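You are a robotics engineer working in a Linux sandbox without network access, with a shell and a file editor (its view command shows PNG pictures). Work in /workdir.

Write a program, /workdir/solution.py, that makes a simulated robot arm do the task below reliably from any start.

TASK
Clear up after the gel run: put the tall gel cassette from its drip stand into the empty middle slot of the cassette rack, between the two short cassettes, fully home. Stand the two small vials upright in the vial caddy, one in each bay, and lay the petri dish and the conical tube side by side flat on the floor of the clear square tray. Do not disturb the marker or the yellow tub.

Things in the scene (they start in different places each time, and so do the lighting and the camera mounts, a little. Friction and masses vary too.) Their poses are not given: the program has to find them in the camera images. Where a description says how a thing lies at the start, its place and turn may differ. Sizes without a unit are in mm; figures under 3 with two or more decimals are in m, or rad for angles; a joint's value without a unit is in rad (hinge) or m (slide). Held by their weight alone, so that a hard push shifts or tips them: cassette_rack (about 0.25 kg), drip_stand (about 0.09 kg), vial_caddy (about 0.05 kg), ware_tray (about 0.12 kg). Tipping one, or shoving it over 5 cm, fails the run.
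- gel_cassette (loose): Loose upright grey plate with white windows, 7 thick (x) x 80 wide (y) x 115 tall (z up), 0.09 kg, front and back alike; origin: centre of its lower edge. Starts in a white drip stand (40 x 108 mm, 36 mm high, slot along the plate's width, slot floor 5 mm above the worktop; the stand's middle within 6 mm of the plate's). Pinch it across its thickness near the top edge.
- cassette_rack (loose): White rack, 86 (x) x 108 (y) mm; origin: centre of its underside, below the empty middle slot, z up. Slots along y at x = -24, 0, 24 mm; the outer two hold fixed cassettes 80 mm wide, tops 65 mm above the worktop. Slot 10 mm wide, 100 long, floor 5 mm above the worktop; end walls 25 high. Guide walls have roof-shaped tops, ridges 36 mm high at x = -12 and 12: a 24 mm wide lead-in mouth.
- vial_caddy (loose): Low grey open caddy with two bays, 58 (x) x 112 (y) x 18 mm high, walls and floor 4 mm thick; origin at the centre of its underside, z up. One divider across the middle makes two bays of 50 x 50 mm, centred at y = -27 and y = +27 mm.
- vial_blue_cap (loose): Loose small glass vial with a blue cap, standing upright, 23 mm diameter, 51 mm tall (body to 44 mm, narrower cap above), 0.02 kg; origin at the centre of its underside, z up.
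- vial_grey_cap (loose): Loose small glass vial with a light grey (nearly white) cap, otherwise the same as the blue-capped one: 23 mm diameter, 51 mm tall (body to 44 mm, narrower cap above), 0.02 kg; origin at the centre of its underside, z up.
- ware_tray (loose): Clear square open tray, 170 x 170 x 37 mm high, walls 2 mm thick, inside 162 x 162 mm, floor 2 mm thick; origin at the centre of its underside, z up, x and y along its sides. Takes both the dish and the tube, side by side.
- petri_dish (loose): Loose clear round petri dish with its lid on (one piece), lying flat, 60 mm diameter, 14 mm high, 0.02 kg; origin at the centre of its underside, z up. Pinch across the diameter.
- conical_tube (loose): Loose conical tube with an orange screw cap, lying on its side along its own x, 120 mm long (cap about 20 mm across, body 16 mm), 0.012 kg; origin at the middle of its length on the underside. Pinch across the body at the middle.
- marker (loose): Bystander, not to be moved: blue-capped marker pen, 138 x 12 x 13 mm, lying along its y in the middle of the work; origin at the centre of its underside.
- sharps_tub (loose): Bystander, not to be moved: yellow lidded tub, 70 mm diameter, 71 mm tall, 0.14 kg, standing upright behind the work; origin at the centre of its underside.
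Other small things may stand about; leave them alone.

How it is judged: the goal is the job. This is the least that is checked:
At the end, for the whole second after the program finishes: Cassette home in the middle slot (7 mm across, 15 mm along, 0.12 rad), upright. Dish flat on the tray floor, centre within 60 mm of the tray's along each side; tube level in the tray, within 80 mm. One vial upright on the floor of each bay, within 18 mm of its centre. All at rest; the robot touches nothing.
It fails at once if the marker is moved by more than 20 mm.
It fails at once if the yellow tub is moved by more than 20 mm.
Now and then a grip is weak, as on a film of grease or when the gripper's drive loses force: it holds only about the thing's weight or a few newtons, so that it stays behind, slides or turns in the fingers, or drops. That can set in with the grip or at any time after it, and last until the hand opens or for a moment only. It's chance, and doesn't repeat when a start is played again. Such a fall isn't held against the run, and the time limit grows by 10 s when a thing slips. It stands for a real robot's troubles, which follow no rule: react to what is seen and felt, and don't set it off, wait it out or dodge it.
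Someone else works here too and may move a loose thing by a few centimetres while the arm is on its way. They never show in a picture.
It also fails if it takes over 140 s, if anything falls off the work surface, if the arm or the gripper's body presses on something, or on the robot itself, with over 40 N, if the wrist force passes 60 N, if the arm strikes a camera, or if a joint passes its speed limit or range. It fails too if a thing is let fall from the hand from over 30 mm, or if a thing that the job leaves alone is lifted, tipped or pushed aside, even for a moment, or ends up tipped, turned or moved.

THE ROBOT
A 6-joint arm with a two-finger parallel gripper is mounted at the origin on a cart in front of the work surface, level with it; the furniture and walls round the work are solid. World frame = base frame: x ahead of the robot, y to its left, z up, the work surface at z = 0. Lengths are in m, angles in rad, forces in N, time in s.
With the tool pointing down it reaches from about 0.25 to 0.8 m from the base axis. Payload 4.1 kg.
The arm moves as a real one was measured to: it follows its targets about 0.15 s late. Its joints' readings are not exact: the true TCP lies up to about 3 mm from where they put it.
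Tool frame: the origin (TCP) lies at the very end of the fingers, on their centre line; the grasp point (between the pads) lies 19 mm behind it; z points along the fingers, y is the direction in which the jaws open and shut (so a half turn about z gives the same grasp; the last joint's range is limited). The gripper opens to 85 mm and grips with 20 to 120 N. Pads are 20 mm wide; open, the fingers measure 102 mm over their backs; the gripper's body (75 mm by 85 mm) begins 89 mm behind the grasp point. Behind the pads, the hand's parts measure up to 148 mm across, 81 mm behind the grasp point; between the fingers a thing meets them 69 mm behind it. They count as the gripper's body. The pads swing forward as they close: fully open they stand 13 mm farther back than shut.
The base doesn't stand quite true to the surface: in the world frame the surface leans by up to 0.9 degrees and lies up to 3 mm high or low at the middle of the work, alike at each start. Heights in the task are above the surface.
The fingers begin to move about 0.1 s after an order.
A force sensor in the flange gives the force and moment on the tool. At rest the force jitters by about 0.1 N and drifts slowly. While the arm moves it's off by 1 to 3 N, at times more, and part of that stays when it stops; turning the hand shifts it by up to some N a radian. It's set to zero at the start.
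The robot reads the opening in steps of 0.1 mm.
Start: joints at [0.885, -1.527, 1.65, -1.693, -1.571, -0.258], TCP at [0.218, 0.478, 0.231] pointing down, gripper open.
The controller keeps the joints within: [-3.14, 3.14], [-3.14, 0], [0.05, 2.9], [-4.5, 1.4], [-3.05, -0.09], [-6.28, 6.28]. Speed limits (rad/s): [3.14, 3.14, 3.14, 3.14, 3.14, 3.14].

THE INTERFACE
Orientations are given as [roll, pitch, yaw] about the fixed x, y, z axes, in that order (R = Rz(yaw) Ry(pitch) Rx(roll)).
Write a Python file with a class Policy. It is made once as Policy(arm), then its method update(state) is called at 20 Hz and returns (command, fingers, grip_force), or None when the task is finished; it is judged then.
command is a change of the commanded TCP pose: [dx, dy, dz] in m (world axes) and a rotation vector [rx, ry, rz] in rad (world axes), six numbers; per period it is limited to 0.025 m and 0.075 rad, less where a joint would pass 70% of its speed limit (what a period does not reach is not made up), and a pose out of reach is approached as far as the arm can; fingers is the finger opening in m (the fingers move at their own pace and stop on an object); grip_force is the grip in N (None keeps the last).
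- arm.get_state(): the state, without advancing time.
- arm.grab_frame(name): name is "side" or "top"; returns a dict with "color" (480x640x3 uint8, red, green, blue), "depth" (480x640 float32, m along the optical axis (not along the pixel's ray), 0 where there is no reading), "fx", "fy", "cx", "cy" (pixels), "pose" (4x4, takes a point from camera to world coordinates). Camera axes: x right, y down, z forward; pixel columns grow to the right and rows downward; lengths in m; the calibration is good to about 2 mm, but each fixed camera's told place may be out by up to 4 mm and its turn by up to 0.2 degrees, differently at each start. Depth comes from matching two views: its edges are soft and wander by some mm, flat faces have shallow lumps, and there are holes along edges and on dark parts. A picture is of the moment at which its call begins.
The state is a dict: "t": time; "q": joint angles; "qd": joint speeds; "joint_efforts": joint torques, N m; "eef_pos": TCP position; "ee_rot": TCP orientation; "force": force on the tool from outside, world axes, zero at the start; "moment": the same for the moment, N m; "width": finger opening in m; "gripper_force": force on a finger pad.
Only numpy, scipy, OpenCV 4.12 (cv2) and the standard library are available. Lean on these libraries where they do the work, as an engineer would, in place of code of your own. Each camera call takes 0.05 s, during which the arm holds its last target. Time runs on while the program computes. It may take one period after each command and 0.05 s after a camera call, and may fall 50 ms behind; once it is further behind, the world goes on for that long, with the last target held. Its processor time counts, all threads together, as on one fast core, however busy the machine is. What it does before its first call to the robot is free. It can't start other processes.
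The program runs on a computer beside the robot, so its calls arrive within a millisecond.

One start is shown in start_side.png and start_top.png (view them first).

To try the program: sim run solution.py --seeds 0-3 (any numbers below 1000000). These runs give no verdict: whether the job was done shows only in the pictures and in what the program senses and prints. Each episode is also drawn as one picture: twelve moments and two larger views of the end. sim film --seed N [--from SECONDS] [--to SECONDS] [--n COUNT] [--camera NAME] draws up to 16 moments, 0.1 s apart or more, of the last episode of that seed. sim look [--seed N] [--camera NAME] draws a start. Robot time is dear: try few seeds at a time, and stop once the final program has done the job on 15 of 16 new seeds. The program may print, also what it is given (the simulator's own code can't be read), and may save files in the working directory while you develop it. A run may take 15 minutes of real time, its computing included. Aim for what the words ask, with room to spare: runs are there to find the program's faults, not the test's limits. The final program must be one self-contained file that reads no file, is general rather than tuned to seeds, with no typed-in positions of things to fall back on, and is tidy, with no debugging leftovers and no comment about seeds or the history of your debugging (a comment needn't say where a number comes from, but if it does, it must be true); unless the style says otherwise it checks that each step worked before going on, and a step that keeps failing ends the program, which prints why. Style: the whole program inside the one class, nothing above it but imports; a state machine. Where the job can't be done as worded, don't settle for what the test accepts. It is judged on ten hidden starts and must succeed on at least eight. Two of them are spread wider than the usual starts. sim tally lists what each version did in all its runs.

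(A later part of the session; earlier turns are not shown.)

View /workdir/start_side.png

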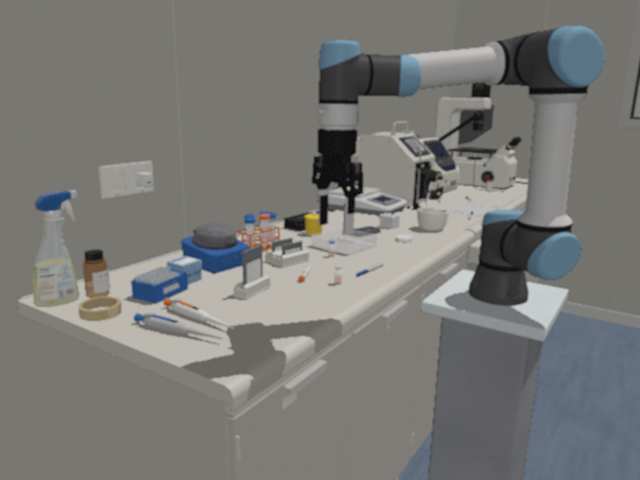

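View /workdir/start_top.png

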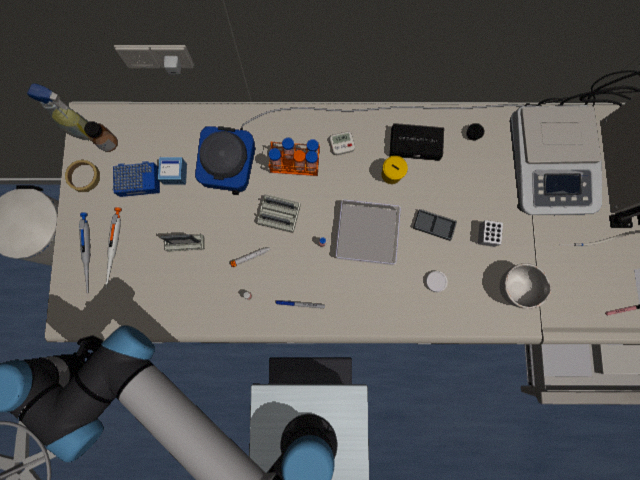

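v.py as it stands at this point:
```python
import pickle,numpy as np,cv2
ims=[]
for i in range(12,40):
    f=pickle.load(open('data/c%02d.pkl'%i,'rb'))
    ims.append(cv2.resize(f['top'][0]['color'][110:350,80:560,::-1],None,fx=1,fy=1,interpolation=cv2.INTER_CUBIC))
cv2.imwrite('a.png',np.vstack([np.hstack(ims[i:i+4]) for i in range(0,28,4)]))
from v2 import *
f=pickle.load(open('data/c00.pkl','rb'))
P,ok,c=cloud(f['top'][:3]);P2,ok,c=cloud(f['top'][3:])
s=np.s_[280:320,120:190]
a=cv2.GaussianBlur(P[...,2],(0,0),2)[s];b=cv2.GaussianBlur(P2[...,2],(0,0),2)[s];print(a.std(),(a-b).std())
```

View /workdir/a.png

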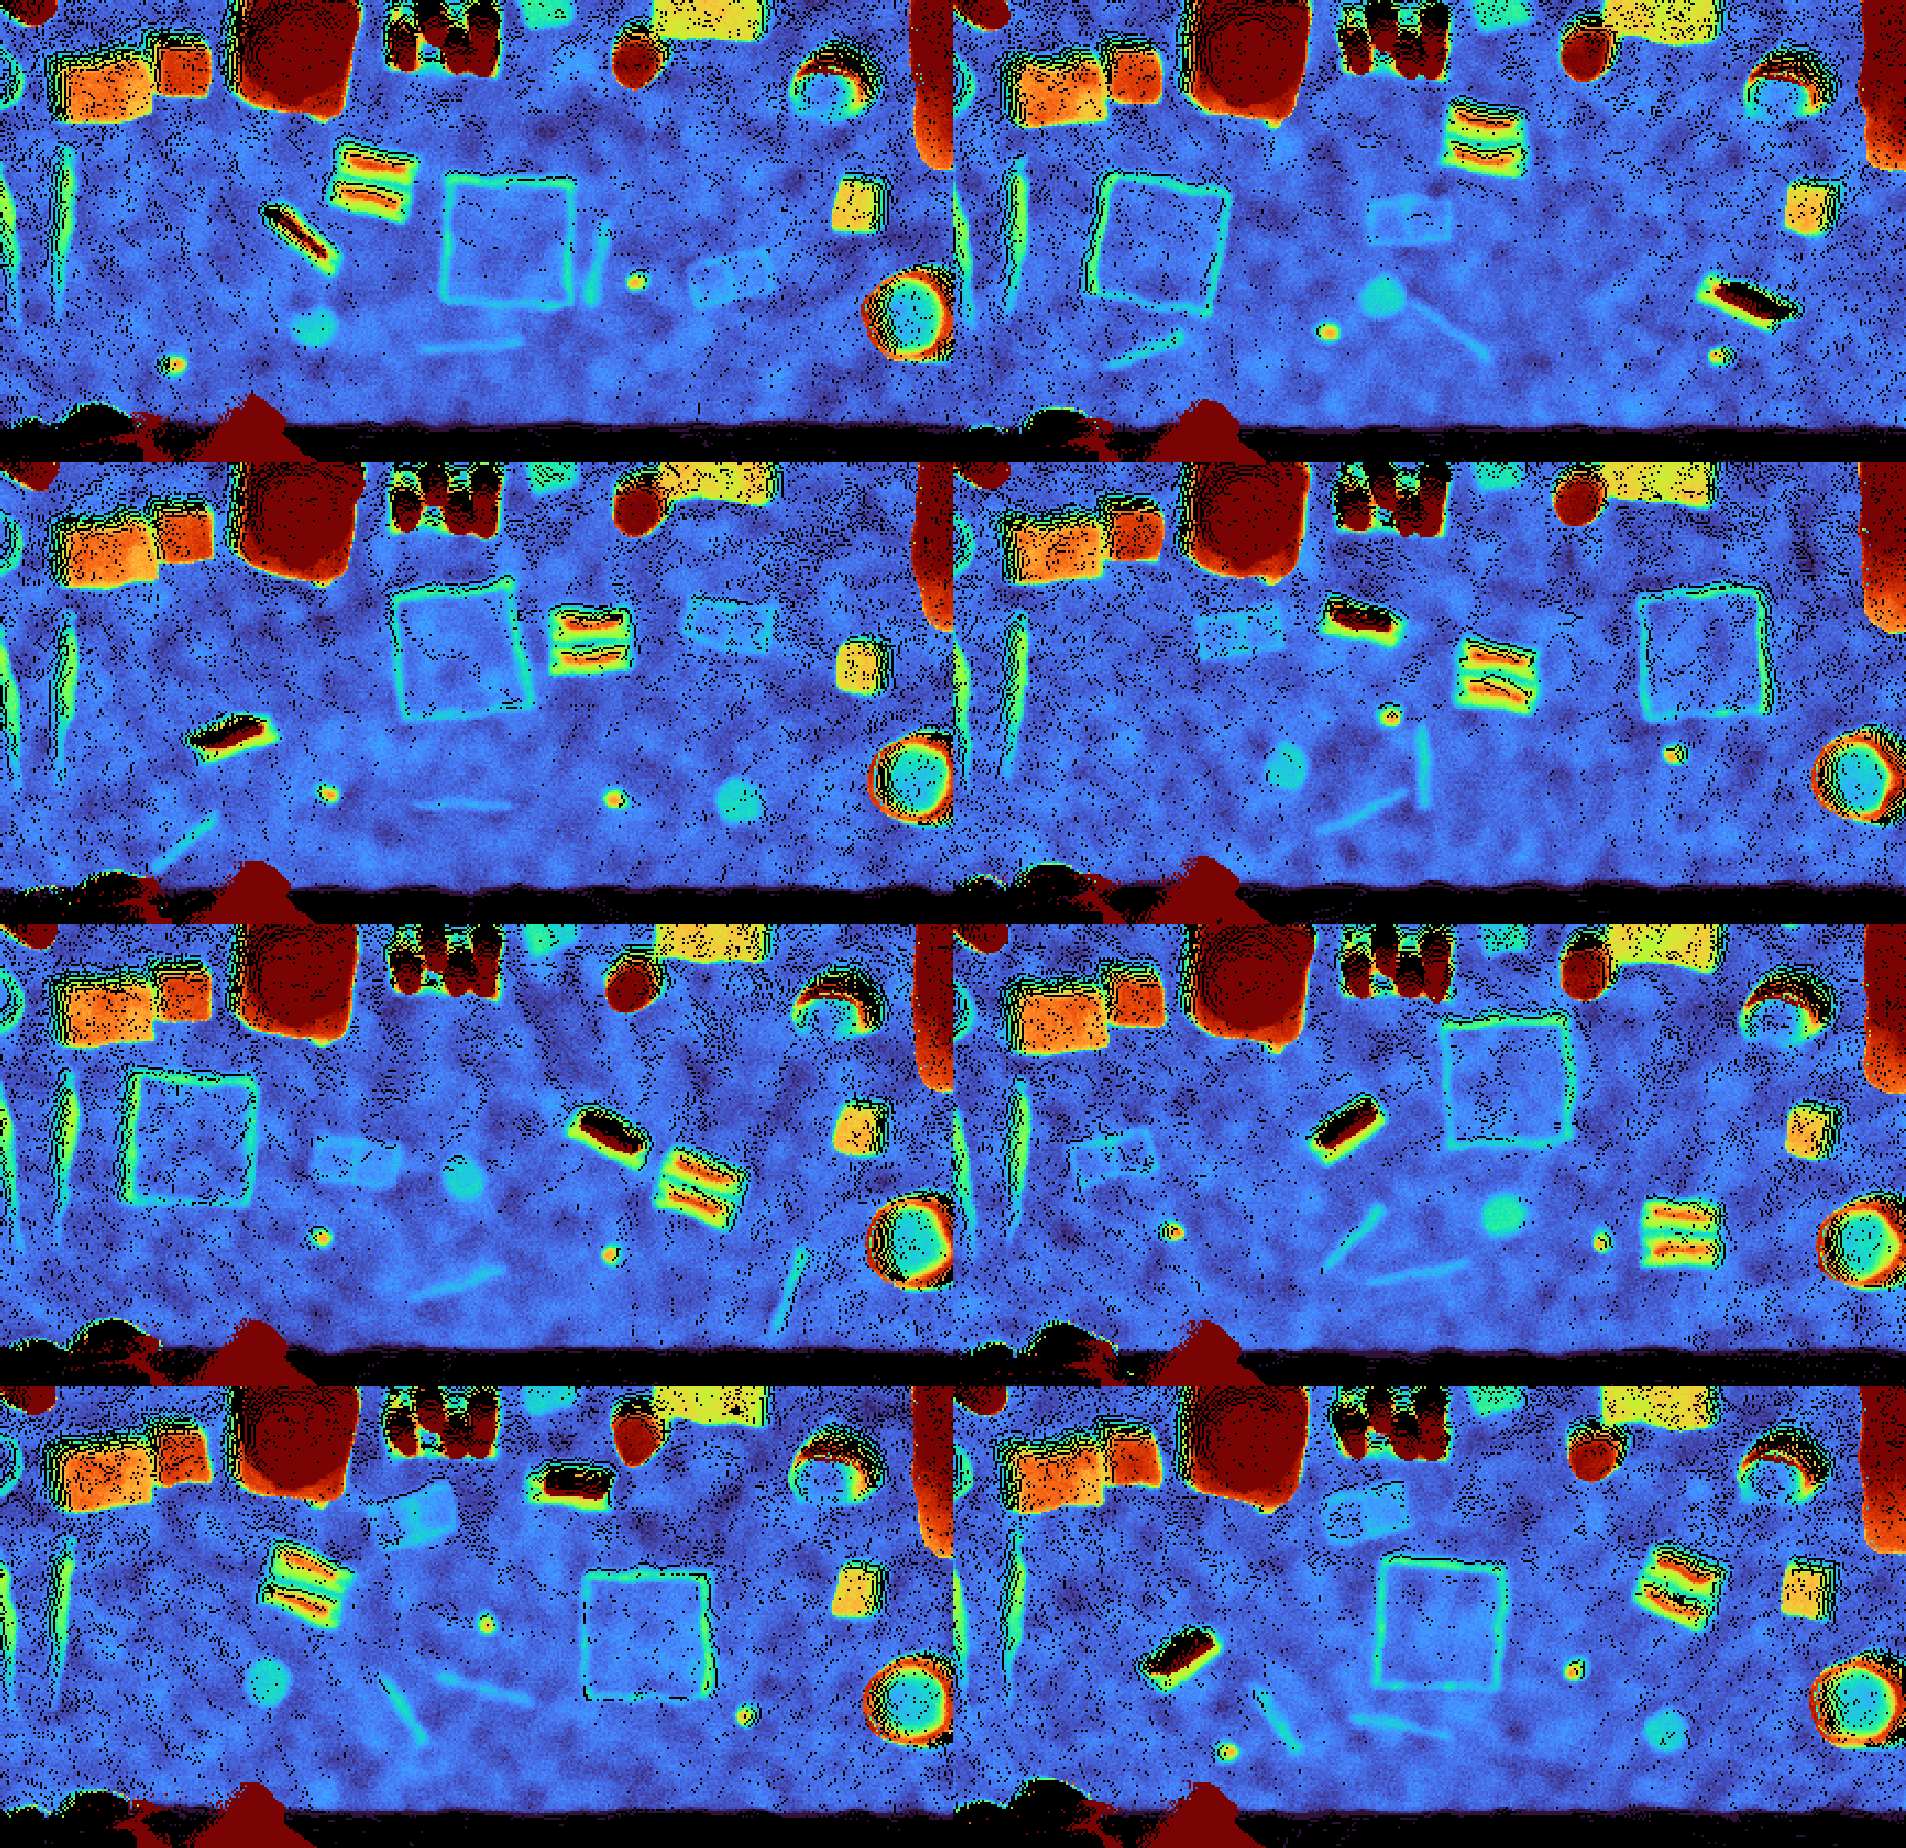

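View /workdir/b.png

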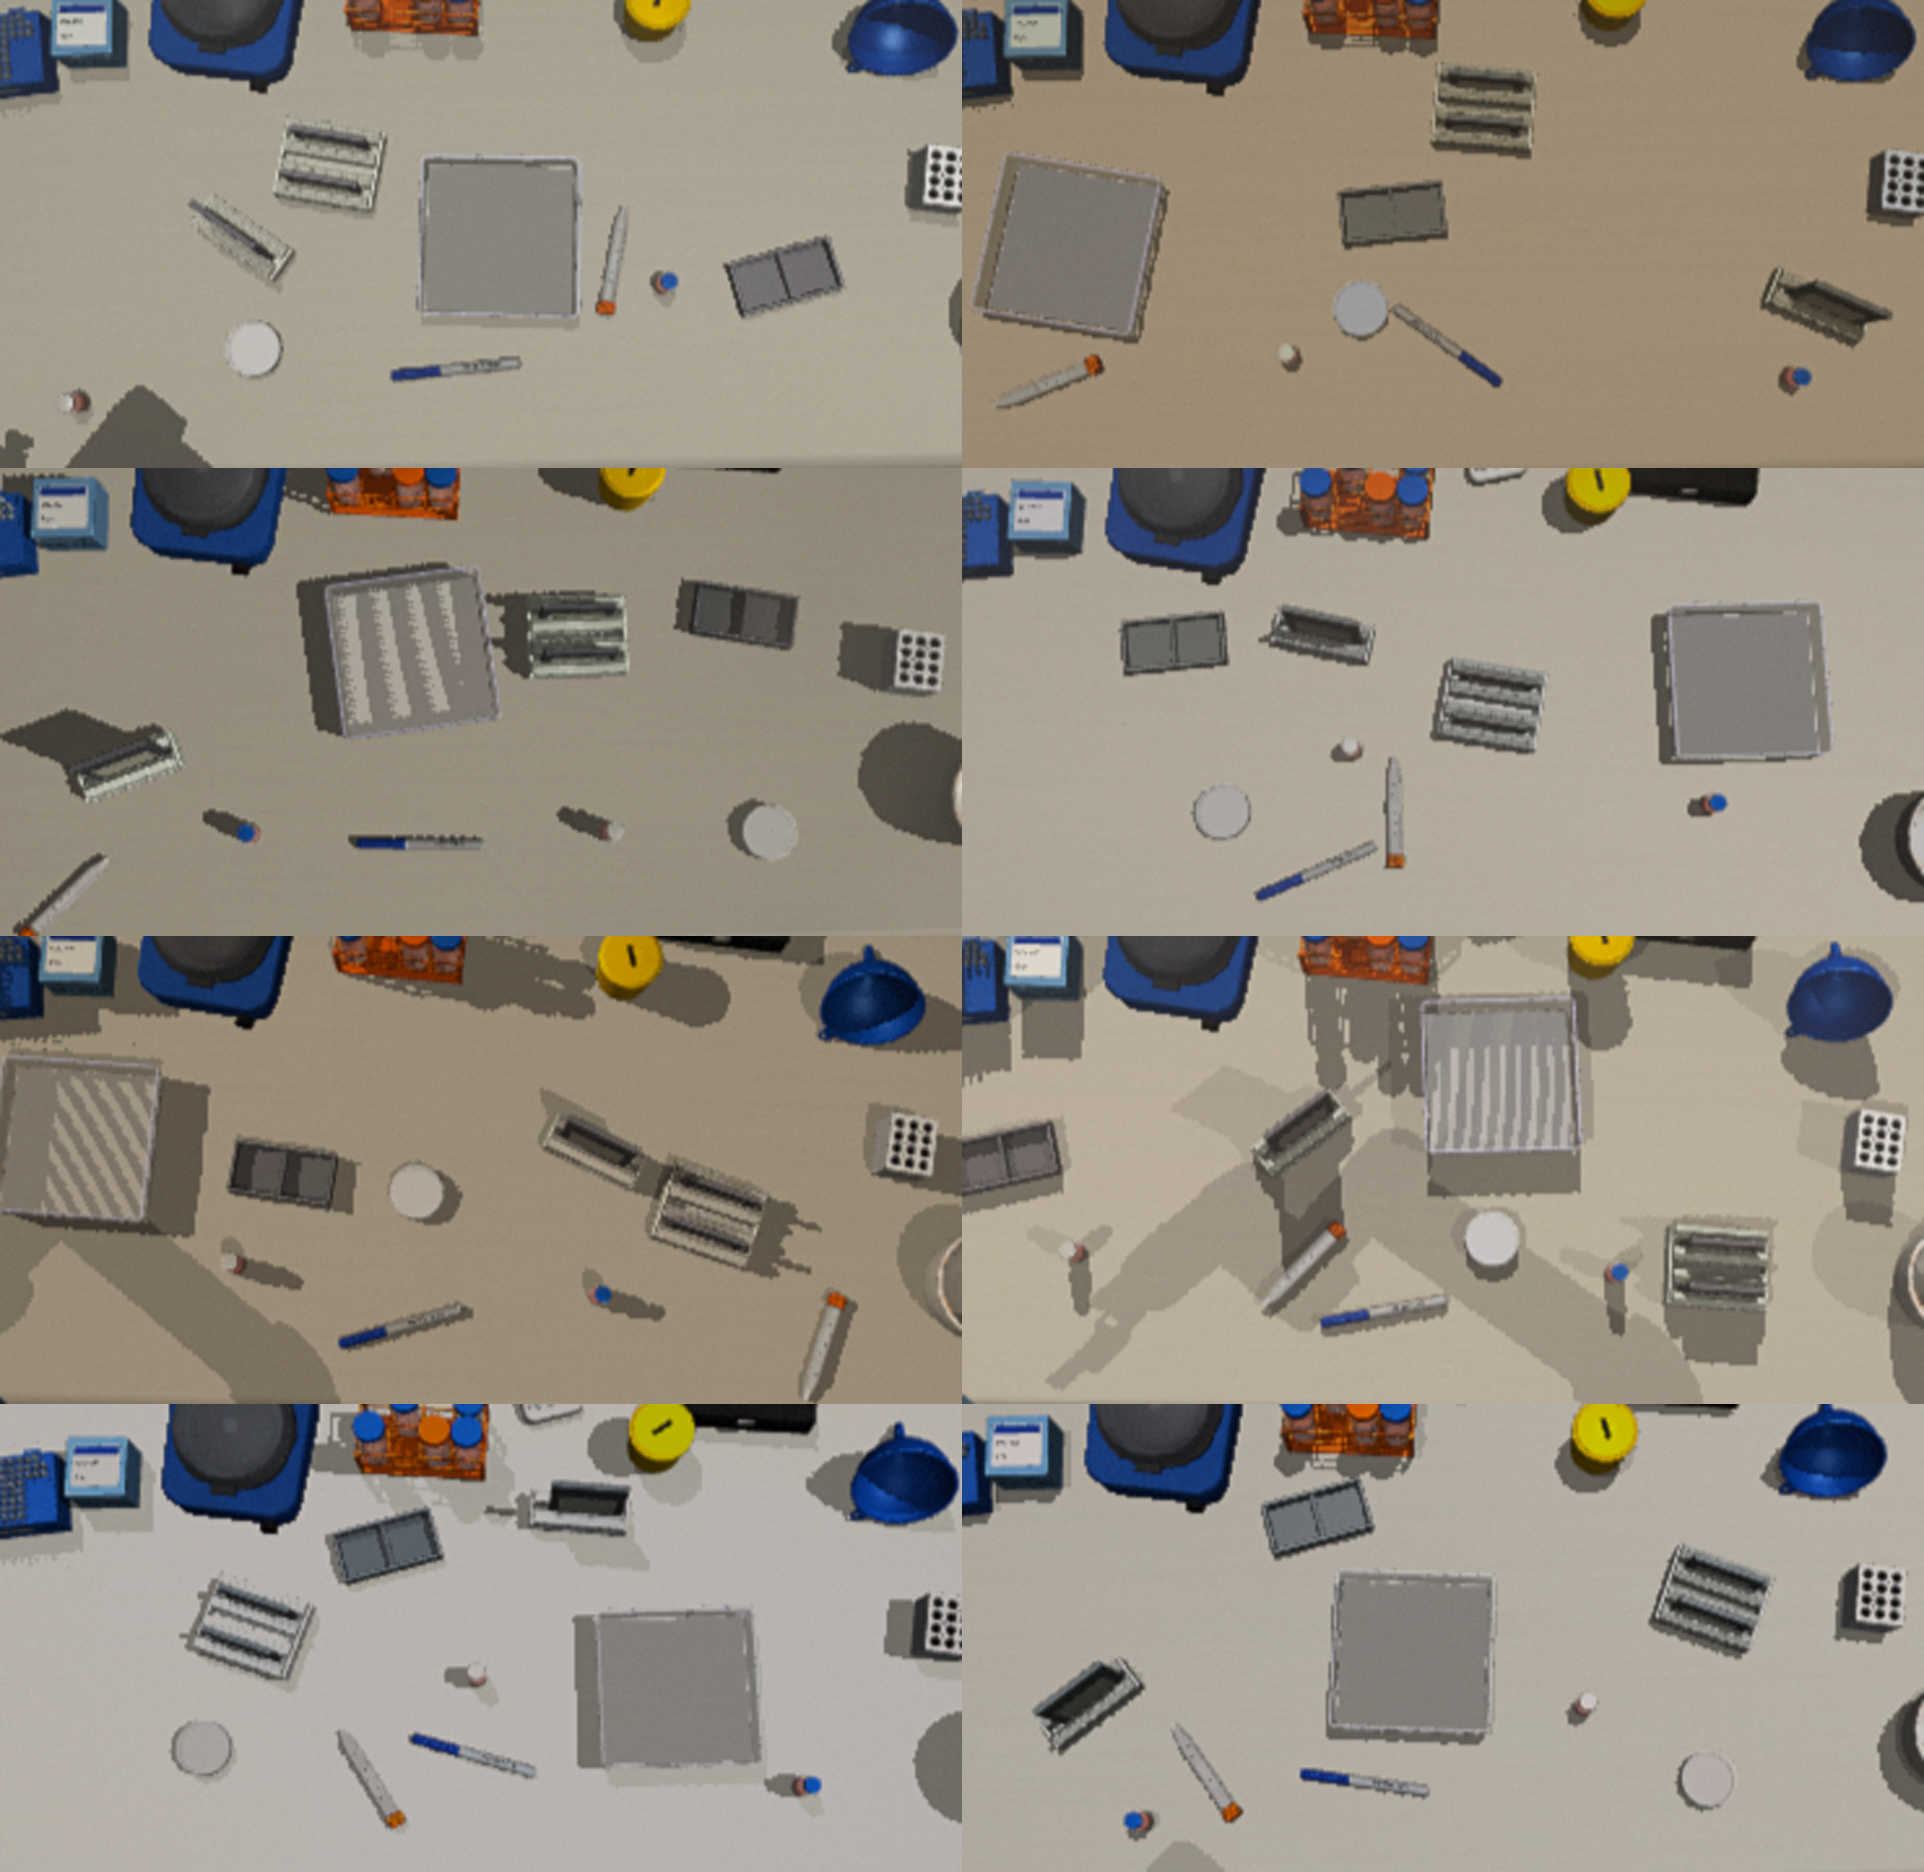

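```bash
cd /workdir; cat > per.py <<'E'
from types import SimpleNamespace

import cv2
import numpy as np
from scipy import ndimage


class Policy:
    CELL = 0.004                                # height map: cell size and extent
    X0, X1, Y0, Y1 = 0.16, 0.92, -0.72, 0.72
    ARM_ABOVE = 0.15                            # whatever is higher than this hides the work
    ZOOM = 2

    def __init__(self, arm):
        cv2.setNumThreads(1)
        self.arm = arm
        self.models = self.make_models()
        self.plane = None
        self.hmap = None

    @staticmethod
    def turn(yaw):
        c, s = np.cos(yaw), np.sin(yaw)
        return np.array([[c, -s], [s, c]])

    def make_models(self):
        """Each thing as upright prisms (mm) with a rough brightness and redness."""
        def box(sx, sy, z0, z1, grey, red=0., x=0, y=0, side=None):
            outline = np.array([[-1, -1], [1, -1], [1, 1], [-1, 1]]) * (sx / 2, sy / 2) + (x, y)
            return outline, z0, z1, grey, grey if side is None else side, red

        def disc(d, z0, z1, grey, red=0., side=None):
            a = np.linspace(0, 2 * np.pi, 20, endpoint=False)
            return d / 2 * np.c_[np.cos(a), np.sin(a)], z0, z1, grey, grey if side is None else side, red

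        def walls(sx, sy, t, z, grey, side=None):
            return ([box(t, sy, 0, z, grey, x=s * (sx - t) / 2, side=side) for s in (-1, 1)]
                    + [box(sx, t, 0, z, grey, y=s * (sy - t) / 2, side=side) for s in (-1, 1)])

        def rod(d, x0, x1, grey, red=0., axis=None):
            axis = axis or d / 2
            return [box(x1 - x0, d * k, 0, axis + d * up, grey, red, x=(x0 + x1) / 2)
                    for k, up in ((1, .25), (.6, .47))]

        plate = box(7, 80, 5, 120, -.8, side=-1.)
        parts = {
            "tray": [box(170, 170, 0, 2, -.25)] + walls(170, 170, 3, 37, .1, -.25),
            "caddy": [box(58, 112, 0, 4, -.6), box(58, 4, 0, 18, -.6, side=-1.1)] + walls(58, 112, 4, 18, -.6, -1.1),
            "rack": [box(86, 108, 0, 5, 0)] + [box(14, 108, 0, 32, .2, x=x, side=-.1) for x in (-36, -12, 12, 36)]
                    + [box(86, 4, 0, 25, .2, y=y, side=-.1) for y in (-52, 52)]
                    + [box(7, 80, 5, 65, -.8, x=x, side=-1.) for x in (-24, 24)],
            "cassette": [box(15, 108, 0, 32, 0, x=x) for x in (-12.5, 12.5)] + [plate],
            "dish": [disc(60, 0, 14, .3, side=-.2)],
            "tube": rod(16, -48, 47, .3, axis=9) + rod(9, -60, -48, .3, axis=8) + rod(20, 47, 60, -.2, 1.),
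            "marker": rod(12, -69, 21, .2) + rod(13, 21, 69, -1., -.6),
            "blue vial": [disc(23, 0, 22, -.4, .5), disc(23, 22, 44, -.3, .3), disc(18, 44, 51, -.4, -1.)],
            "grey vial": [disc(23, 0, 22, -.4, .5), disc(23, 22, 44, -.3, .3), disc(18, 44, 51, .3)],
        }
        period = {"tray": 90, "tube": 360, "marker": 360, "dish": 0, "blue vial": 0, "grey vial": 0}
        return {name: self.build_model(p, np.radians(period.get(name, 180))) for name, p in parts.items()}

    def build_model(self, parts, period):
        """Cut the prisms into level slices: painted from the lowest up, they give the view from above."""
        slices = []
        for outline, z0, z1, top, side, red in parts:
            for z in np.linspace(z0, z1, int((z1 - z0) / 4) + 2):
                slices.append((z / 1000, top if z == z1 else side, red, outline / 1000))
        slices.sort(key=lambda s: s[0])
        m = SimpleNamespace(period=period)
        m.paint = np.float32([(0, 0, 0)] + [s[:3] for s in slices])
        m.points = np.vstack([np.c_[s[3], np.full(len(s[3]), s[0])] for s in slices])
        m.ends = np.cumsum([len(s[3]) for s in slices])
        m.radius = np.linalg.norm(m.points[:, :2], axis=1).max()
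        m.height = m.points[:, 2].max()
        m.yaws = np.arange(0, period - 1e-6, np.radians(10)) if period else np.zeros(1)
        half = int((m.radius + .012) / self.CELL) + 1
        m.templates = []
        for yaw in m.yaws:
            xy = m.points[:, :2] @ self.turn(yaw).T / self.CELL + half
            fine = self.paint(m, xy[:, ::-1] * 4 + 1.5, (8 * half + 4,) * 2)[..., 0]
            shape = cv2.resize(fine, None, fx=.25, fy=.25, interpolation=cv2.INTER_AREA)
            mask = cv2.dilate(np.float32(shape > .003), np.ones((5, 5)))
            m.templates.append((cv2.GaussianBlur(shape, (0, 0), .9) * mask, mask))
        return m

    @staticmethod
    def paint(model, pixels, shape):
        """Height, brightness and redness of a model whose points fall on the given pixels."""
        index = np.zeros(shape, np.int32)
        corners = np.round(pixels * 16).astype(np.int32)
        for i, (start, end) in enumerate(zip(np.r_[0, model.ends], model.ends)):
            cv2.fillConvexPoly(index, corners[start:end], i + 1, cv2.LINE_8, 4)
        return model.paint[index]

    def snapshot(self, name, count):
        frames = [self.arm.grab_frame(name) for _ in range(count)]
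        f = frames[0]
        hits = sum(np.float32(g["depth"] > 0) for g in frames)
        depth = sum(g["depth"] for g in frames) / np.maximum(hits, 1)
        view = SimpleNamespace(pose=f["pose"], focal=np.array([f["fx"], f["fy"]]), centre=np.array([f["cx"], f["cy"]]),
                               depth=depth, valid=hits >= count / 2)
        view.color = sum(np.float32(g["color"]) for g in frames) / count
        return view

    def cloud(self, view):
        v, u = np.indices(view.depth.shape, np.float32)
        rays = np.dstack([(u - view.centre[0]) / view.focal[0], (v - view.centre[1]) / view.focal[1], np.ones_like(u)])
        return cv2.transform(np.float32(rays * view.depth[..., None]), view.pose[:3])

    def surface(self, xy):
        return xy[..., 0] * self.plane[0] + xy[..., 1] * self.plane[1] + self.plane[2]

    def project(self, view, points):
        world = np.array(points, float)
        world[..., 2] += self.surface(world)
        cam = (world - view.pose[:3, 3]) @ view.pose[:3, :3]
        return cam[..., :2] / cam[..., 2:] * view.focal + view.centre

    def fit_surface(self, points):
        p = points[(points[:, 0] > .25) & (points[:, 0] < .8) & (abs(points[:, 1]) < .6)][::3]
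        design = np.c_[p[:, :2], np.ones(len(p))]
        self.plane = np.zeros(3)
        for band in (.02, .01, .005, .004, .004):
            near = abs(design @ self.plane - p[:, 2]) < band
            self.plane = np.linalg.lstsq(design[near], p[near, 2], rcond=None)[0]

    def look(self):
        view = self.snapshot("top", 3)
        points = self.cloud(view)
        if self.plane is None:
            self.fit_surface(points[view.valid])
        points[..., 2] -= self.surface(points)
        height = points[..., 2]
        view.hidden = cv2.dilate(np.uint8(view.valid & (height > self.ARM_ABOVE)), np.ones((9, 9))) > 0
        view.known = view.valid & ~view.hidden
        view.height = np.where(view.known, np.maximum(height, -.005), 0).astype(np.float32)
        view.points = points[view.known & (height > -.01)]
        shape = round((self.X1 - self.X0) / self.CELL), round((self.Y1 - self.Y0) / self.CELL)
        cell = np.round((view.points[:, :2] - (self.X0, self.Y0)) / self.CELL).astype(int)
        inside = ((cell >= 0) & (cell < shape)).all(1)
        flat = np.ravel_multi_index(cell[inside].T, shape)
        count = np.bincount(flat, minlength=shape[0] * shape[1]).reshape(shape)
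        total = np.bincount(flat, view.points[inside, 2], count.size).reshape(shape)
        gap, nearest = ndimage.distance_transform_edt(count == 0, return_indices=True)
        view.map = np.float32((total / np.maximum(count, 1))[tuple(nearest)] * (gap < 3))
        self.view = view

    def candidates(self, name, count, near=None, within=0.):
        m = self.models[name]
        half = len(m.templates[0][0]) // 2
        heights = np.pad(self.view.map, half)
        origin = np.array([self.X0, self.Y0])
        if near is not None:
            lo = np.maximum(np.int32((near - within - origin) / self.CELL), 0)
            hi = np.int32((near + within - origin) / self.CELL) + 2 * half + 2
            heights, origin = heights[lo[0]:hi[0], lo[1]:hi[1]], origin + lo * self.CELL
        scores = []
        for shape, mask in m.templates:
            scores.append((2 * cv2.matchTemplate(heights, shape, cv2.TM_CCORR)
                           - cv2.matchTemplate(heights ** 2, mask, cv2.TM_CCORR)) / (shape ** 2).sum())
        best, which = np.max(scores, 0), np.argmax(scores, 0)
        peaks = np.argwhere((best == ndimage.maximum_filter(best, 13)) & (best > .2))
        peaks = sorted(map(tuple, peaks), key=lambda p: -best[p])[:count]
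        return [(origin + np.array(p) * self.CELL, m.yaws[which[p]], best[p]) for p in peaks]

    @staticmethod
    def edges(image):
        """Edge strength and direction (as a doubled angle, so light-dark equals dark-light)."""
        gx, gy = (cv2.Sobel(image, cv2.CV_32F, *d, scale=1 / 8) for d in ((1, 0), (0, 1)))
        xx, yy, xy = ((a * b).mean(2) for a, b in ((gx, gx), (gy, gy), (gx, gy)))
        norm = xx + yy + .025 ** 2
        return (xx - yy) / norm, 2 * xy / norm

    def placed(self, model, xy, yaw):
        return np.c_[model.points[:, :2] @ self.turn(yaw).T + xy, model.points[:, 2]]

    def refine(self, name, xy, yaw):
        m, view, zoom, slack = self.models[name], self.view, self.ZOOM, 5 * self.ZOOM
        turns = np.radians(np.arange(-10, 10.1, 2.5)) if m.period else np.zeros(1)
        pixels = [self.project(view, self.placed(m, xy, yaw + t)) for t in turns]
        lo = np.floor(np.min(pixels, (0, 1))) - 4
        size = np.int32(np.ceil(np.max(pixels, (0, 1))) + 5 - lo) * zoom
        warp = np.c_[np.eye(2) / zoom, lo - slack / zoom]

        def crop(image):
            return cv2.warpAffine(np.float32(image), warp, tuple(size + 2 * slack), borderMode=cv2.BORDER_REPLICATE,
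                                  flags=cv2.INTER_LINEAR | cv2.WARP_INVERSE_MAP)
        color = np.log(crop(view.color) + 10)
        shown, known, height = crop(~view.hidden), crop(view.known), crop(view.height)
        height = np.where(known > .3, height / np.maximum(known, .3),
                          cv2.blur(height, (9, 9)) / np.maximum(cv2.blur(known, (9, 9)), .01))
        grey, red = color.mean(2), color[..., 0] - color[..., 1]
        seen = [height, np.clip(grey - np.median(grey), -1, .3) * shown, (red - np.median(red)) * shown]
        seen += [e * shown for e in self.edges(color)]
        scores, drawn, parts = [], [], []
        for p in pixels:
            image = self.paint(m, (p - lo) * zoom, tuple(size[::-1]))
            mask = cv2.dilate(np.float32(image[..., 0] > 0), np.ones((3 * zoom * 2 + 1,) * 2))
            look = cv2.GaussianBlur(image[..., 1:], (0, 0), .6 * zoom)
            want = [cv2.GaussianBlur(image[..., 0], (0, 0), 1.3 * zoom), look[..., 0], look[..., 1]]
            want = [(w - (w * mask).sum() / mask.sum()) * mask for w in want] + list(self.edges(look))
            match = [cv2.matchTemplate(s, w, cv2.TM_CCORR) for s, w in zip(seen, want)]
            energy = [(w ** 2).sum() + 1e-6 for w in want]
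            terms = np.array([match[0] / energy[0], match[1] / energy[1], match[2] / max(energy[2], 5),
                              (match[3] + match[4]) / (energy[3] + energy[4])])
            parts.append(terms)
            scores.append(np.tensordot([1, .5, .5, 1], terms, 1))
            drawn.append((want[0], mask, image[..., 0] > 0))
        scores = np.array(scores)
        peak = np.unravel_index(scores.argmax(), scores.shape)
        exact = np.array(peak, float)
        for axis in range(3):
            line = scores[peak[:axis] + (slice(None),) + peak[axis + 1:]]
            if 0 < peak[axis] < len(line) - 1:
                a, b, c = line[peak[axis] - 1:peak[axis] + 2]
                exact[axis] += (a - c) / (2 * (a - 2 * b + c) - 1e-9)
        middle = np.r_[xy, m.height / 2]
        jacobian = (self.project(view, middle + np.eye(3)[:2] * .01) - self.project(view, middle)).T / .01
        found = SimpleNamespace(name=name, yaw=yaw + np.interp(exact[0], np.arange(len(turns)), turns),
                                xy=xy + np.linalg.solve(jacobian, (exact[:0:-1] - slack) / zoom))
        want, mask, body = drawn[peak[0]]
        window = np.s_[peak[1]:peak[1] + size[1], peak[2]:peak[2] + size[0]]
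        use = (mask > 0) & (shown[window] > .5)
        found.shown = shown[window][body].mean()
        found.terms = parts[peak[0]][:, peak[1], peak[2]]
        found.fit = 1 - np.var((height[window] - want)[use]) / np.var(want[use]) if use.sum() > 20 else -1
        return found
E
cat > t1.py <<'E'
import pickle,time,sys,glob,numpy as np,cv2
from per import Policy
np.set_printoptions(precision=2,suppress=True)
class Arm:
    def __init__(s,f): s.f=f;s.i=0
    def grab_frame(s,n): s.i+=1;return s.f[n][s.i%len(s.f[n])]
p=Policy(None)
for i in range(int(sys.argv[1]),int(sys.argv[2])):
    p.arm=Arm(pickle.load(open('data/c%02d.pkl'%i,'rb')));p.plane=None
    t=time.time();p.look();print('scene',i,round(time.time()-t,3))
    for n in p.models:
        t=time.time();cs=p.candidates(n,3);t1=time.time()
        s=''
        for xy,yaw,b in cs:
            f=p.refine(n,xy,yaw);s+=' | %s c%.2f fit%.2f %s'%(f.xy,b,f.fit,f.terms)
        print('%-9s %.2f %.2f'%(n,t1-t,time.time()-t1),s)
E
python3 t1.py 20 26
```

```text
scene 20 0.077
tray      0.04 0.34  | [0.59 0.02] c0.53 fit0.56 [ 0.6  -0.58  0.    0.66] | [0.56 0.02] c0.40 fit-0.09 [ 0.19 -0.31  0.    0.25] | [0.46 0.01] c0.29 fit-0.23 [0.07 0.   0.   0.13]
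caddy     0.04 0.16  | [ 0.63 -0.34] c0.75 fit0.54 [0.58 0.84 0.   0.71] | [ 0.62 -0.38] c0.58 fit-0.16 [0.28 0.45 0.   0.31] | [0.56 0.08] c0.51 fit-0.33 [ 0.48 -0.2   0.    0.2 ]
rack      0.04 0.19  | [ 0.61 -0.15] c0.96 fit0.87 [0.84 0.58 0.   0.7 ] | [ 0.84 -0.36] c0.74 fit0.18 [0.57 0.37 0.   0.08] | [ 0.84 -0.29] c0.65 fit-0.32 [0.39 0.38 0.   0.04]
cassette  0.04 0.15  | [ 0.63 -0.15] c0.87 fit0.24 [0.22 0.37 0.   0.59] | [ 0.58 -0.15] c0.83 fit0.59 [0.41 0.42 0.   0.54] | [0.47 0.33] c0.75 fit0.90 [0.9  0.49 0.   0.48]
dish      0.00 0.02  | [ 0.39 -0.36] c0.95 fit0.90 [0.96 1.02 0.   0.74] | [ 0.62 -0.41] c0.68 fit0.06 [0.21 0.   0.   0.11] | [ 0.89 -0.5 ] c0.62 fit0.07 [ 1.6  -1.39  0.    0.36]
tube      0.08 0.15  | [0.33 0.4 ] c0.83 fit0.56 [ 0.67  0.35 -0.05  0.37] | [ 0.55 -0.07] c0.77 fit0.07 [0.57 0.64 0.   0.16] | [0.51 0.06] c0.77 fit0.20 [0.38 0.66 0.   0.16]
marker    0.09 0.15  | [0.51 0.03] c0.67 fit0.28 [0.71 0.05 0.01 0.16] | [0.39 0.02] c0.61 fit0.61 [ 0.63 -0.06 -0.08  0.63] | [0.34 0.39] c0.59 fit0.24 [ 0.99  0.23 -0.38  0.49]
blue vial 0.00 0.01  | [0.4 0.2] c0.94 fit0.92 [0.81 1.21 0.8  0.64] | [ 0.39 -0.18] c0.92 fit0.84 [0.76 0.07 0.04 0.3 ] | [ 0.68 -0.04] c0.67 fit0.43 [ 0.29  0.09 -0.01 -0.  ]
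grey vial 0.00 0.01  | [0.4 0.2] c0.94 fit0.92 [ 0.82 -1.26  0.9   0.65] | [ 0.39 -0.19] c0.92 fit0.85 [0.76 1.02 0.44 0.39] | [ 0.68 -0.04] c0.67 fit0.41 [ 0.29  0.44 -0.02  0.03]
scene 21 0.057
tray      0.03 0.32  | [ 0.59 -0.37] c0.50 fit0.59 [0.6  0.6  0.   0.81] | [ 0.59 -0.39] c0.34 fit-0.33 [0.12 0.64 0.   0.33] | [0.46 0.1 ] c0.24 fit-0.72 [ 0.11 -0.12  0.    0.2 ]
caddy     0.04 0.17  | [0.62 0.26] c0.86 fit0.58 [0.67 0.84 0.   0.82] | [ 0.56 -0.32] c0.59 fit-0.07 [ 0.55 -0.08  0.    0.2 ] | [ 0.35 -0.36] c0.31 fit-0.02 [0.13 0.   0.   0.  ]
rack      0.04 0.18  | [ 0.56 -0.09] c0.95 fit0.85 [0.86 0.57 0.   0.69] | [ 0.84 -0.35] c0.75 fit0.25 [0.57 0.34 0.   0.07] | [0.73 0.52] c0.59 fit0.41 [0.77 0.11 0.   0.16]
cassette  0.04 0.15  | [ 0.58 -0.09] c0.85 fit0.31 [0.26 0.4  0.   0.47] | [ 0.53 -0.09] c0.84 fit0.63 [0.43 0.36 0.   0.5 ] | [0.63 0.09] c0.80 fit0.93 [0.84 0.69 0.   0.73]
dish      0.00 0.02  | [0.44 0.2 ] c0.92 fit0.79 [0.83 0.08 0.   0.57] | [ 0.84 -0.09] c0.74 fit0.72 [0.83 0.18 0.   0.63] | [ 0.88 -0.48] c0.72 fit0.25 [ 1.35 -1.97  0.    0.68]
tube      0.08 0.13  | [0.44 0.01] c0.85 fit0.75 [0.76 0.25 0.44 0.77] | [ 0.57 -0.29] c0.79 fit0.50 [ 0.64  0.36 -0.    0.11] | [0.65 0.27] c0.71 fit-0.49 [-0.01  0.44 -0.01  0.21]
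marker    0.09 0.16  | [0.37 0.09] c0.73 fit0.67 [ 0.79 -0.03 -0.01  0.67] | [0.45 0.01] c0.62 fit0.26 [ 1.02  0.26 -0.24  0.57] | [0.65 0.25] c0.60 fit0.02 [0.45 0.31 0.04 0.32]
blue vial 0.00 0.02  | [ 0.45 -0.33] c0.92 fit0.89 [0.79 1.62 0.61 0.67] | [0.5  0.06] c0.88 fit0.65 [0.69 0.22 0.02 0.51] | [0.6  0.55] c0.62 fit0.44 [ 0.44  0.08  0.04 -0.  ]
grey vial 0.00 0.01  | [ 0.45 -0.33] c0.92 fit0.89 [0.79 0.1  0.76 0.69] | [0.51 0.06] c0.88 fit0.61 [0.66 0.89 0.3  0.57] | [0.6  0.55] c0.62 fit0.44 [ 0.44  0.1  -0.13 -0.01]
scene 22 0.041
tray      0.03 0.27  | [ 0.61 -0.13] c0.51 fit0.51 [0.59 1.29 0.   0.77] | [ 0.59 -0.13] c0.28 fit-0.22 [0.19 0.9  0.   0.39] | [ 0.61 -0.19] c0.26 fit-0.27 [0.14 0.46 0.   0.19]
caddy     0.03 0.12  | [ 0.65 -0.31] c0.70 fit0.42 [0.52 0.99 0.   0.92] | [ 0.55 -0.11] c0.53 fit-0.24 [0.48 0.22 0.   0.2 ] | [ 0.56 -0.14] c0.47 fit-0.34 [0.27 0.15 0.   0.14]
rack      0.03 0.13  | [0.46 0.42] c0.97 fit0.91 [0.85 0.69 0.   0.79] | [ 0.83 -0.36] c0.78 fit0.23 [0.58 0.38 0.   0.06] | [ 0.84 -0.28] c0.70 fit-0.36 [0.39 0.46 0.   0.03]
cassette  0.03 0.11  | [0.49 0.41] c0.86 fit0.48 [0.35 0.46 0.   0.49] | [0.44 0.4 ] c0.84 fit0.59 [0.42 0.54 0.   0.55] | [0.59 0.1 ] c0.82 fit0.85 [0.84 0.81 0.   0.92]
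dish      0.00 0.01  | [0.48 0.11] c0.93 fit0.77 [ 0.98 -0.19  0.    0.71] | [ 0.88 -0.5 ] c0.83 fit0.36 [ 1.36 -1.95  0.    0.6 ] | [ 0.84 -0.1 ] c0.72 fit0.60 [ 0.82 -0.03  0.    0.59]
tube      0.06 0.10  | [0.45 0.22] c0.88 fit0.60 [ 0.75 -0.67 -0.02  0.41] | [ 0.58 -0.05] c0.74 fit0.32 [ 0.54  0.08 -0.01  0.24] | [ 0.53 -0.12] c0.73 fit0.35 [ 0.52 -0.03 -0.    0.24]
marker    0.07 0.12  | [0.37 0.01] c0.82 fit0.65 [0.68 0.62 0.59 0.75] | [ 0.67 -0.33] c0.65 fit0.27 [ 0.41  0.31 -0.03  0.32] | [ 0.4  -0.28] c0.51 fit0.21 [ 0.21  0.   -0.    0.  ]
blue vial 0.00 0.01  | [ 0.48 -0.04] c0.93 fit0.82 [0.69 0.36 0.04 0.65] | [ 0.49 -0.33] c0.90 fit0.87 [0.71 1.64 0.75 0.73] | [ 0.67 -0.05] c0.65 fit0.28 [ 0.24  0.45 -0.    0.05]
grey vial 0.00 0.01  | [ 0.48 -0.04] c0.93 fit0.82 [0.69 0.66 0.47 0.73] | [ 0.49 -0.33] c0.90 fit0.89 [0.72 0.04 0.9  0.77] | [ 0.68 -0.05] c0.65 fit0.39 [0.29 0.63 0.06 0.13]
scene 23 0.057
tray      0.04 0.32  | [0.43 0.06] c0.32 fit-0.33 [ 0.04 -0.24  0.    0.25] | [0.55 0.39] c0.30 fit0.72 [ 0.76 -0.21  0.    0.72] | [0.55 0.34] c0.29 fit-0.17 [ 0.17 -0.24  0.    0.33]
caddy     0.03 0.12  | [0.52 0.16] c0.82 fit0.44 [0.64 0.94 0.   0.81] | [0.61 0.39] c0.39 fit-1.85 [ 0.01 -0.03  0.    0.09] | [0.41 0.68] c0.36 fit-0.40 [ 0.11 -0.14  0.    0.14]
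rack      0.03 0.13  | [ 0.49 -0.3 ] c0.95 fit0.87 [0.9  0.62 0.   0.68] | [ 0.83 -0.36] c0.72 fit0.06 [0.5  0.45 0.   0.07] | [ 0.85 -0.27] c0.72 fit-0.41 [0.41 0.53 0.   0.1 ]
cassette  0.03 0.12  | [ 0.51 -0.3 ] c0.83 fit0.23 [0.25 0.38 0.   0.5 ] | [ 0.47 -0.29] c0.81 fit0.63 [0.45 0.42 0.   0.47] | [ 0.75 -0.46] c0.76 fit0.36 [0.45 0.35 0.   0.12]
dish      0.00 0.01  | [0.51 0.02] c0.92 fit0.79 [0.79 1.02 0.   0.88] | [ 0.84 -0.1 ] c0.68 fit0.39 [0.67 0.24 0.   0.63] | [0.52 0.17] c0.62 fit0.07 [ 0.14 -0.5   0.    0.48]
tube      0.06 0.10  | [ 0.35 -0.42] c0.84 fit0.71 [0.72 0.88 0.57 0.79] | [0.53 0.31] c0.74 fit0.19 [ 0.59  0.41 -0.    0.14] | [0.37 0.02] c0.74 fit0.31 [ 0.34 -0.21  0.05  0.37]
marker    0.06 0.11  | [0.36 0.03] c0.74 fit0.62 [ 0.74 -0.09 -0.06  0.68] | [ 0.34 -0.42] c0.66 fit0.38 [ 1.08  0.15 -0.3   0.6 ] | [0.47 0.35] c0.64 fit-0.22 [0.49 0.26 0.01 0.26]
blue vial 0.00 0.01  | [0.42 0.21] c0.94 fit0.91 [0.76 0.2  0.08 0.44] | [ 0.4  -0.18] c0.94 fit0.79 [0.7  1.09 0.77 0.62] | [0.48 0.46] c0.65 fit0.38 [ 0.28  0.15 -0.01  0.11]
grey vial 0.00 0.01  | [0.42 0.21] c0.94 fit0.85 [0.73 1.09 0.57 0.52] | [ 0.4  -0.18] c0.94 fit0.72 [ 0.66 -1.04  0.98  0.62] | [0.49 0.48] c0.65 fit-0.07 [0.1  0.5  0.01 0.09]
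scene 24 0.045
tray      0.02 0.26  | [ 0.59 -0.27] c0.45 fit0.59 [0.66 1.28 0.   0.85] | [ 0.43 -0.27] c0.23 fit-0.24 [ 0.14 -0.22  0.    0.2 ] | [0.41 0.36] c0.23 fit-0.02 [ 0.12 -0.14  0.    0.13]
caddy     0.03 0.10  | [0.51 0.3 ] c0.68 fit0.27 [0.53 0.72 0.   0.91] | [ 0.54 -0.25] c0.42 fit-0.62 [0.39 0.06 0.   0.2 ] | [ 0.54 -0.28] c0.41 fit-0.53 [ 0.34 -0.02  0.    0.13]
rack      0.03 0.14  | [ 0.66 -0.1 ] c0.92 fit0.91 [0.89 0.62 0.   0.88] | [ 0.83 -0.35] c0.76 fit0.15 [0.51 0.34 0.   0.09] | [ 0.84 -0.27] c0.68 fit-0.26 [0.47 0.32 0.   0.01]
cassette  0.03 0.15  | [ 0.67 -0.09] c0.88 fit0.26 [0.24 0.33 0.   0.64] | [ 0.62 -0.09] c0.86 fit0.61 [0.45 0.39 0.   0.63] | [ 0.75 -0.45] c0.78 fit0.41 [0.46 0.3  0.   0.17]
dish      0.00 0.02  | [ 0.39 -0.21] c0.96 fit0.90 [ 1.04 -0.3   0.    0.68] | [ 0.84 -0.09] c0.72 fit0.44 [0.74 0.28 0.   0.54] | [ 0.53 -0.22] c0.67 fit0.30 [ 0.48 -0.39  0.    0.28]
tube      0.06 0.10  | [0.34 0.35] c0.85 fit0.77 [0.77 0.08 0.35 0.61] | [ 0.38 -0.01] c0.79 fit0.38 [ 0.41 -0.11  0.04  0.23] | [ 0.56 -0.2 ] c0.75 fit0.51 [ 0.59 -0.28 -0.01  0.18]
marker    0.06 0.10  | [ 0.38 -0.  ] c0.68 fit0.46 [ 0.76 -0.06 -0.1   0.69] | [0.49 0.31] c0.66 fit0.03 [0.43 0.22 0.   0.36] | [0.48 0.27] c0.63 fit0.03 [0.39 0.22 0.01 0.27]
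blue vial 0.00 0.01  | [ 0.55 -0.02] c0.94 fit0.84 [0.7  1.3  0.59 0.72] | [0.47 0.16] c0.92 fit0.89 [ 0.77  0.82 -0.04  0.24] | [ 0.67 -0.34] c0.63 fit0.22 [0.24 0.43 0.01 0.03]
grey vial 0.00 0.01  | [ 0.55 -0.02] c0.94 fit0.89 [ 0.73 -0.14  0.66  0.73] | [0.48 0.16] c0.92 fit0.65 [0.65 1.07 0.49 0.45] | [ 0.68 -0.34] c0.63 fit0.33 [0.29 0.46 0.02 0.04]
scene 25 0.058
tray      0.04 0.28  | [ 0.63 -0.1 ] c0.56 fit0.63 [ 0.64 -0.35  0.    0.71] | [ 0.46 -0.04] c0.29 fit-0.44 [0.11 0.06 0.   0.24] | [ 0.53 -0.11] c0.21 fit-0.54 [0.06 0.3  0.   0.06]
caddy     0.03 0.11  | [0.53 0.43] c0.76 fit0.49 [0.69 0.78 0.   0.79] | [ 0.58 -0.08] c0.60 fit-0.25 [ 0.38 -0.12  0.    0.09] | [0.54 0.38] c0.47 fit0.03 [0.43 0.32 0.   0.37]
rack      0.03 0.13  | [ 0.43 -0.34] c0.96 fit0.87 [0.9  0.35 0.   0.61] | [ 0.84 -0.35] c0.77 fit0.36 [0.63 0.36 0.   0.08] | [ 0.84 -0.29] c0.66 fit-0.07 [0.43 0.21 0.   0.03]
cassette  0.03 0.11  | [ 0.4  -0.33] c0.88 fit0.58 [0.45 0.32 0.   0.49] | [ 0.45 -0.33] c0.85 fit0.45 [0.34 0.39 0.   0.64] | [0.57 0.11] c0.73 fit0.78 [0.83 0.61 0.   0.71]
dish      0.00 0.01  | [ 0.45 -0.1 ] c0.87 fit0.81 [1.07 1.33 0.   0.97] | [ 0.84 -0.09] c0.81 fit0.55 [0.82 0.51 0.   0.69] | [ 0.88 -0.5 ] c0.76 fit0.28 [ 1.44 -1.71  0.    0.5 ]
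tube      0.06 0.10  | [0.42 0.11] c0.88 fit0.84 [0.8  1.27 0.5  0.78] | [ 0.56 -0.11] c0.81 fit0.41 [ 0.49  0.32 -0.   -0.01] | [ 0.56 -0.06] c0.77 fit0.31 [ 0.46  0.28 -0.01  0.06]
marker    0.06 0.10  | [0.37 0.02] c0.85 fit0.73 [ 0.69 -0.09 -0.02  0.49] | [ 0.61 -0.02] c0.74 fit0.38 [ 0.75 -0.04 -0.01  0.24] | [0.56 0.42] c0.59 fit-0.08 [0.49 0.44 0.   0.48]
blue vial 0.00 0.01  | [0.43 0.35] c0.92 fit0.92 [0.81 0.32 0.09 0.42] | [ 0.42 -0.23] c0.90 fit0.81 [0.69 0.99 0.45 0.52] | [0.62 0.55] c0.65 fit0.07 [ 0.16  0.92 -0.22  0.  ]
grey vial 0.00 0.01  | [0.43 0.35] c0.92 fit0.92 [0.81 0.97 0.4  0.48] | [ 0.42 -0.23] c0.90 fit0.69 [ 0.64 -0.17  0.64  0.59] | [0.62 0.56] c0.65 fit-0.05 [ 0.11  1.02  0.36 -0.06]
```

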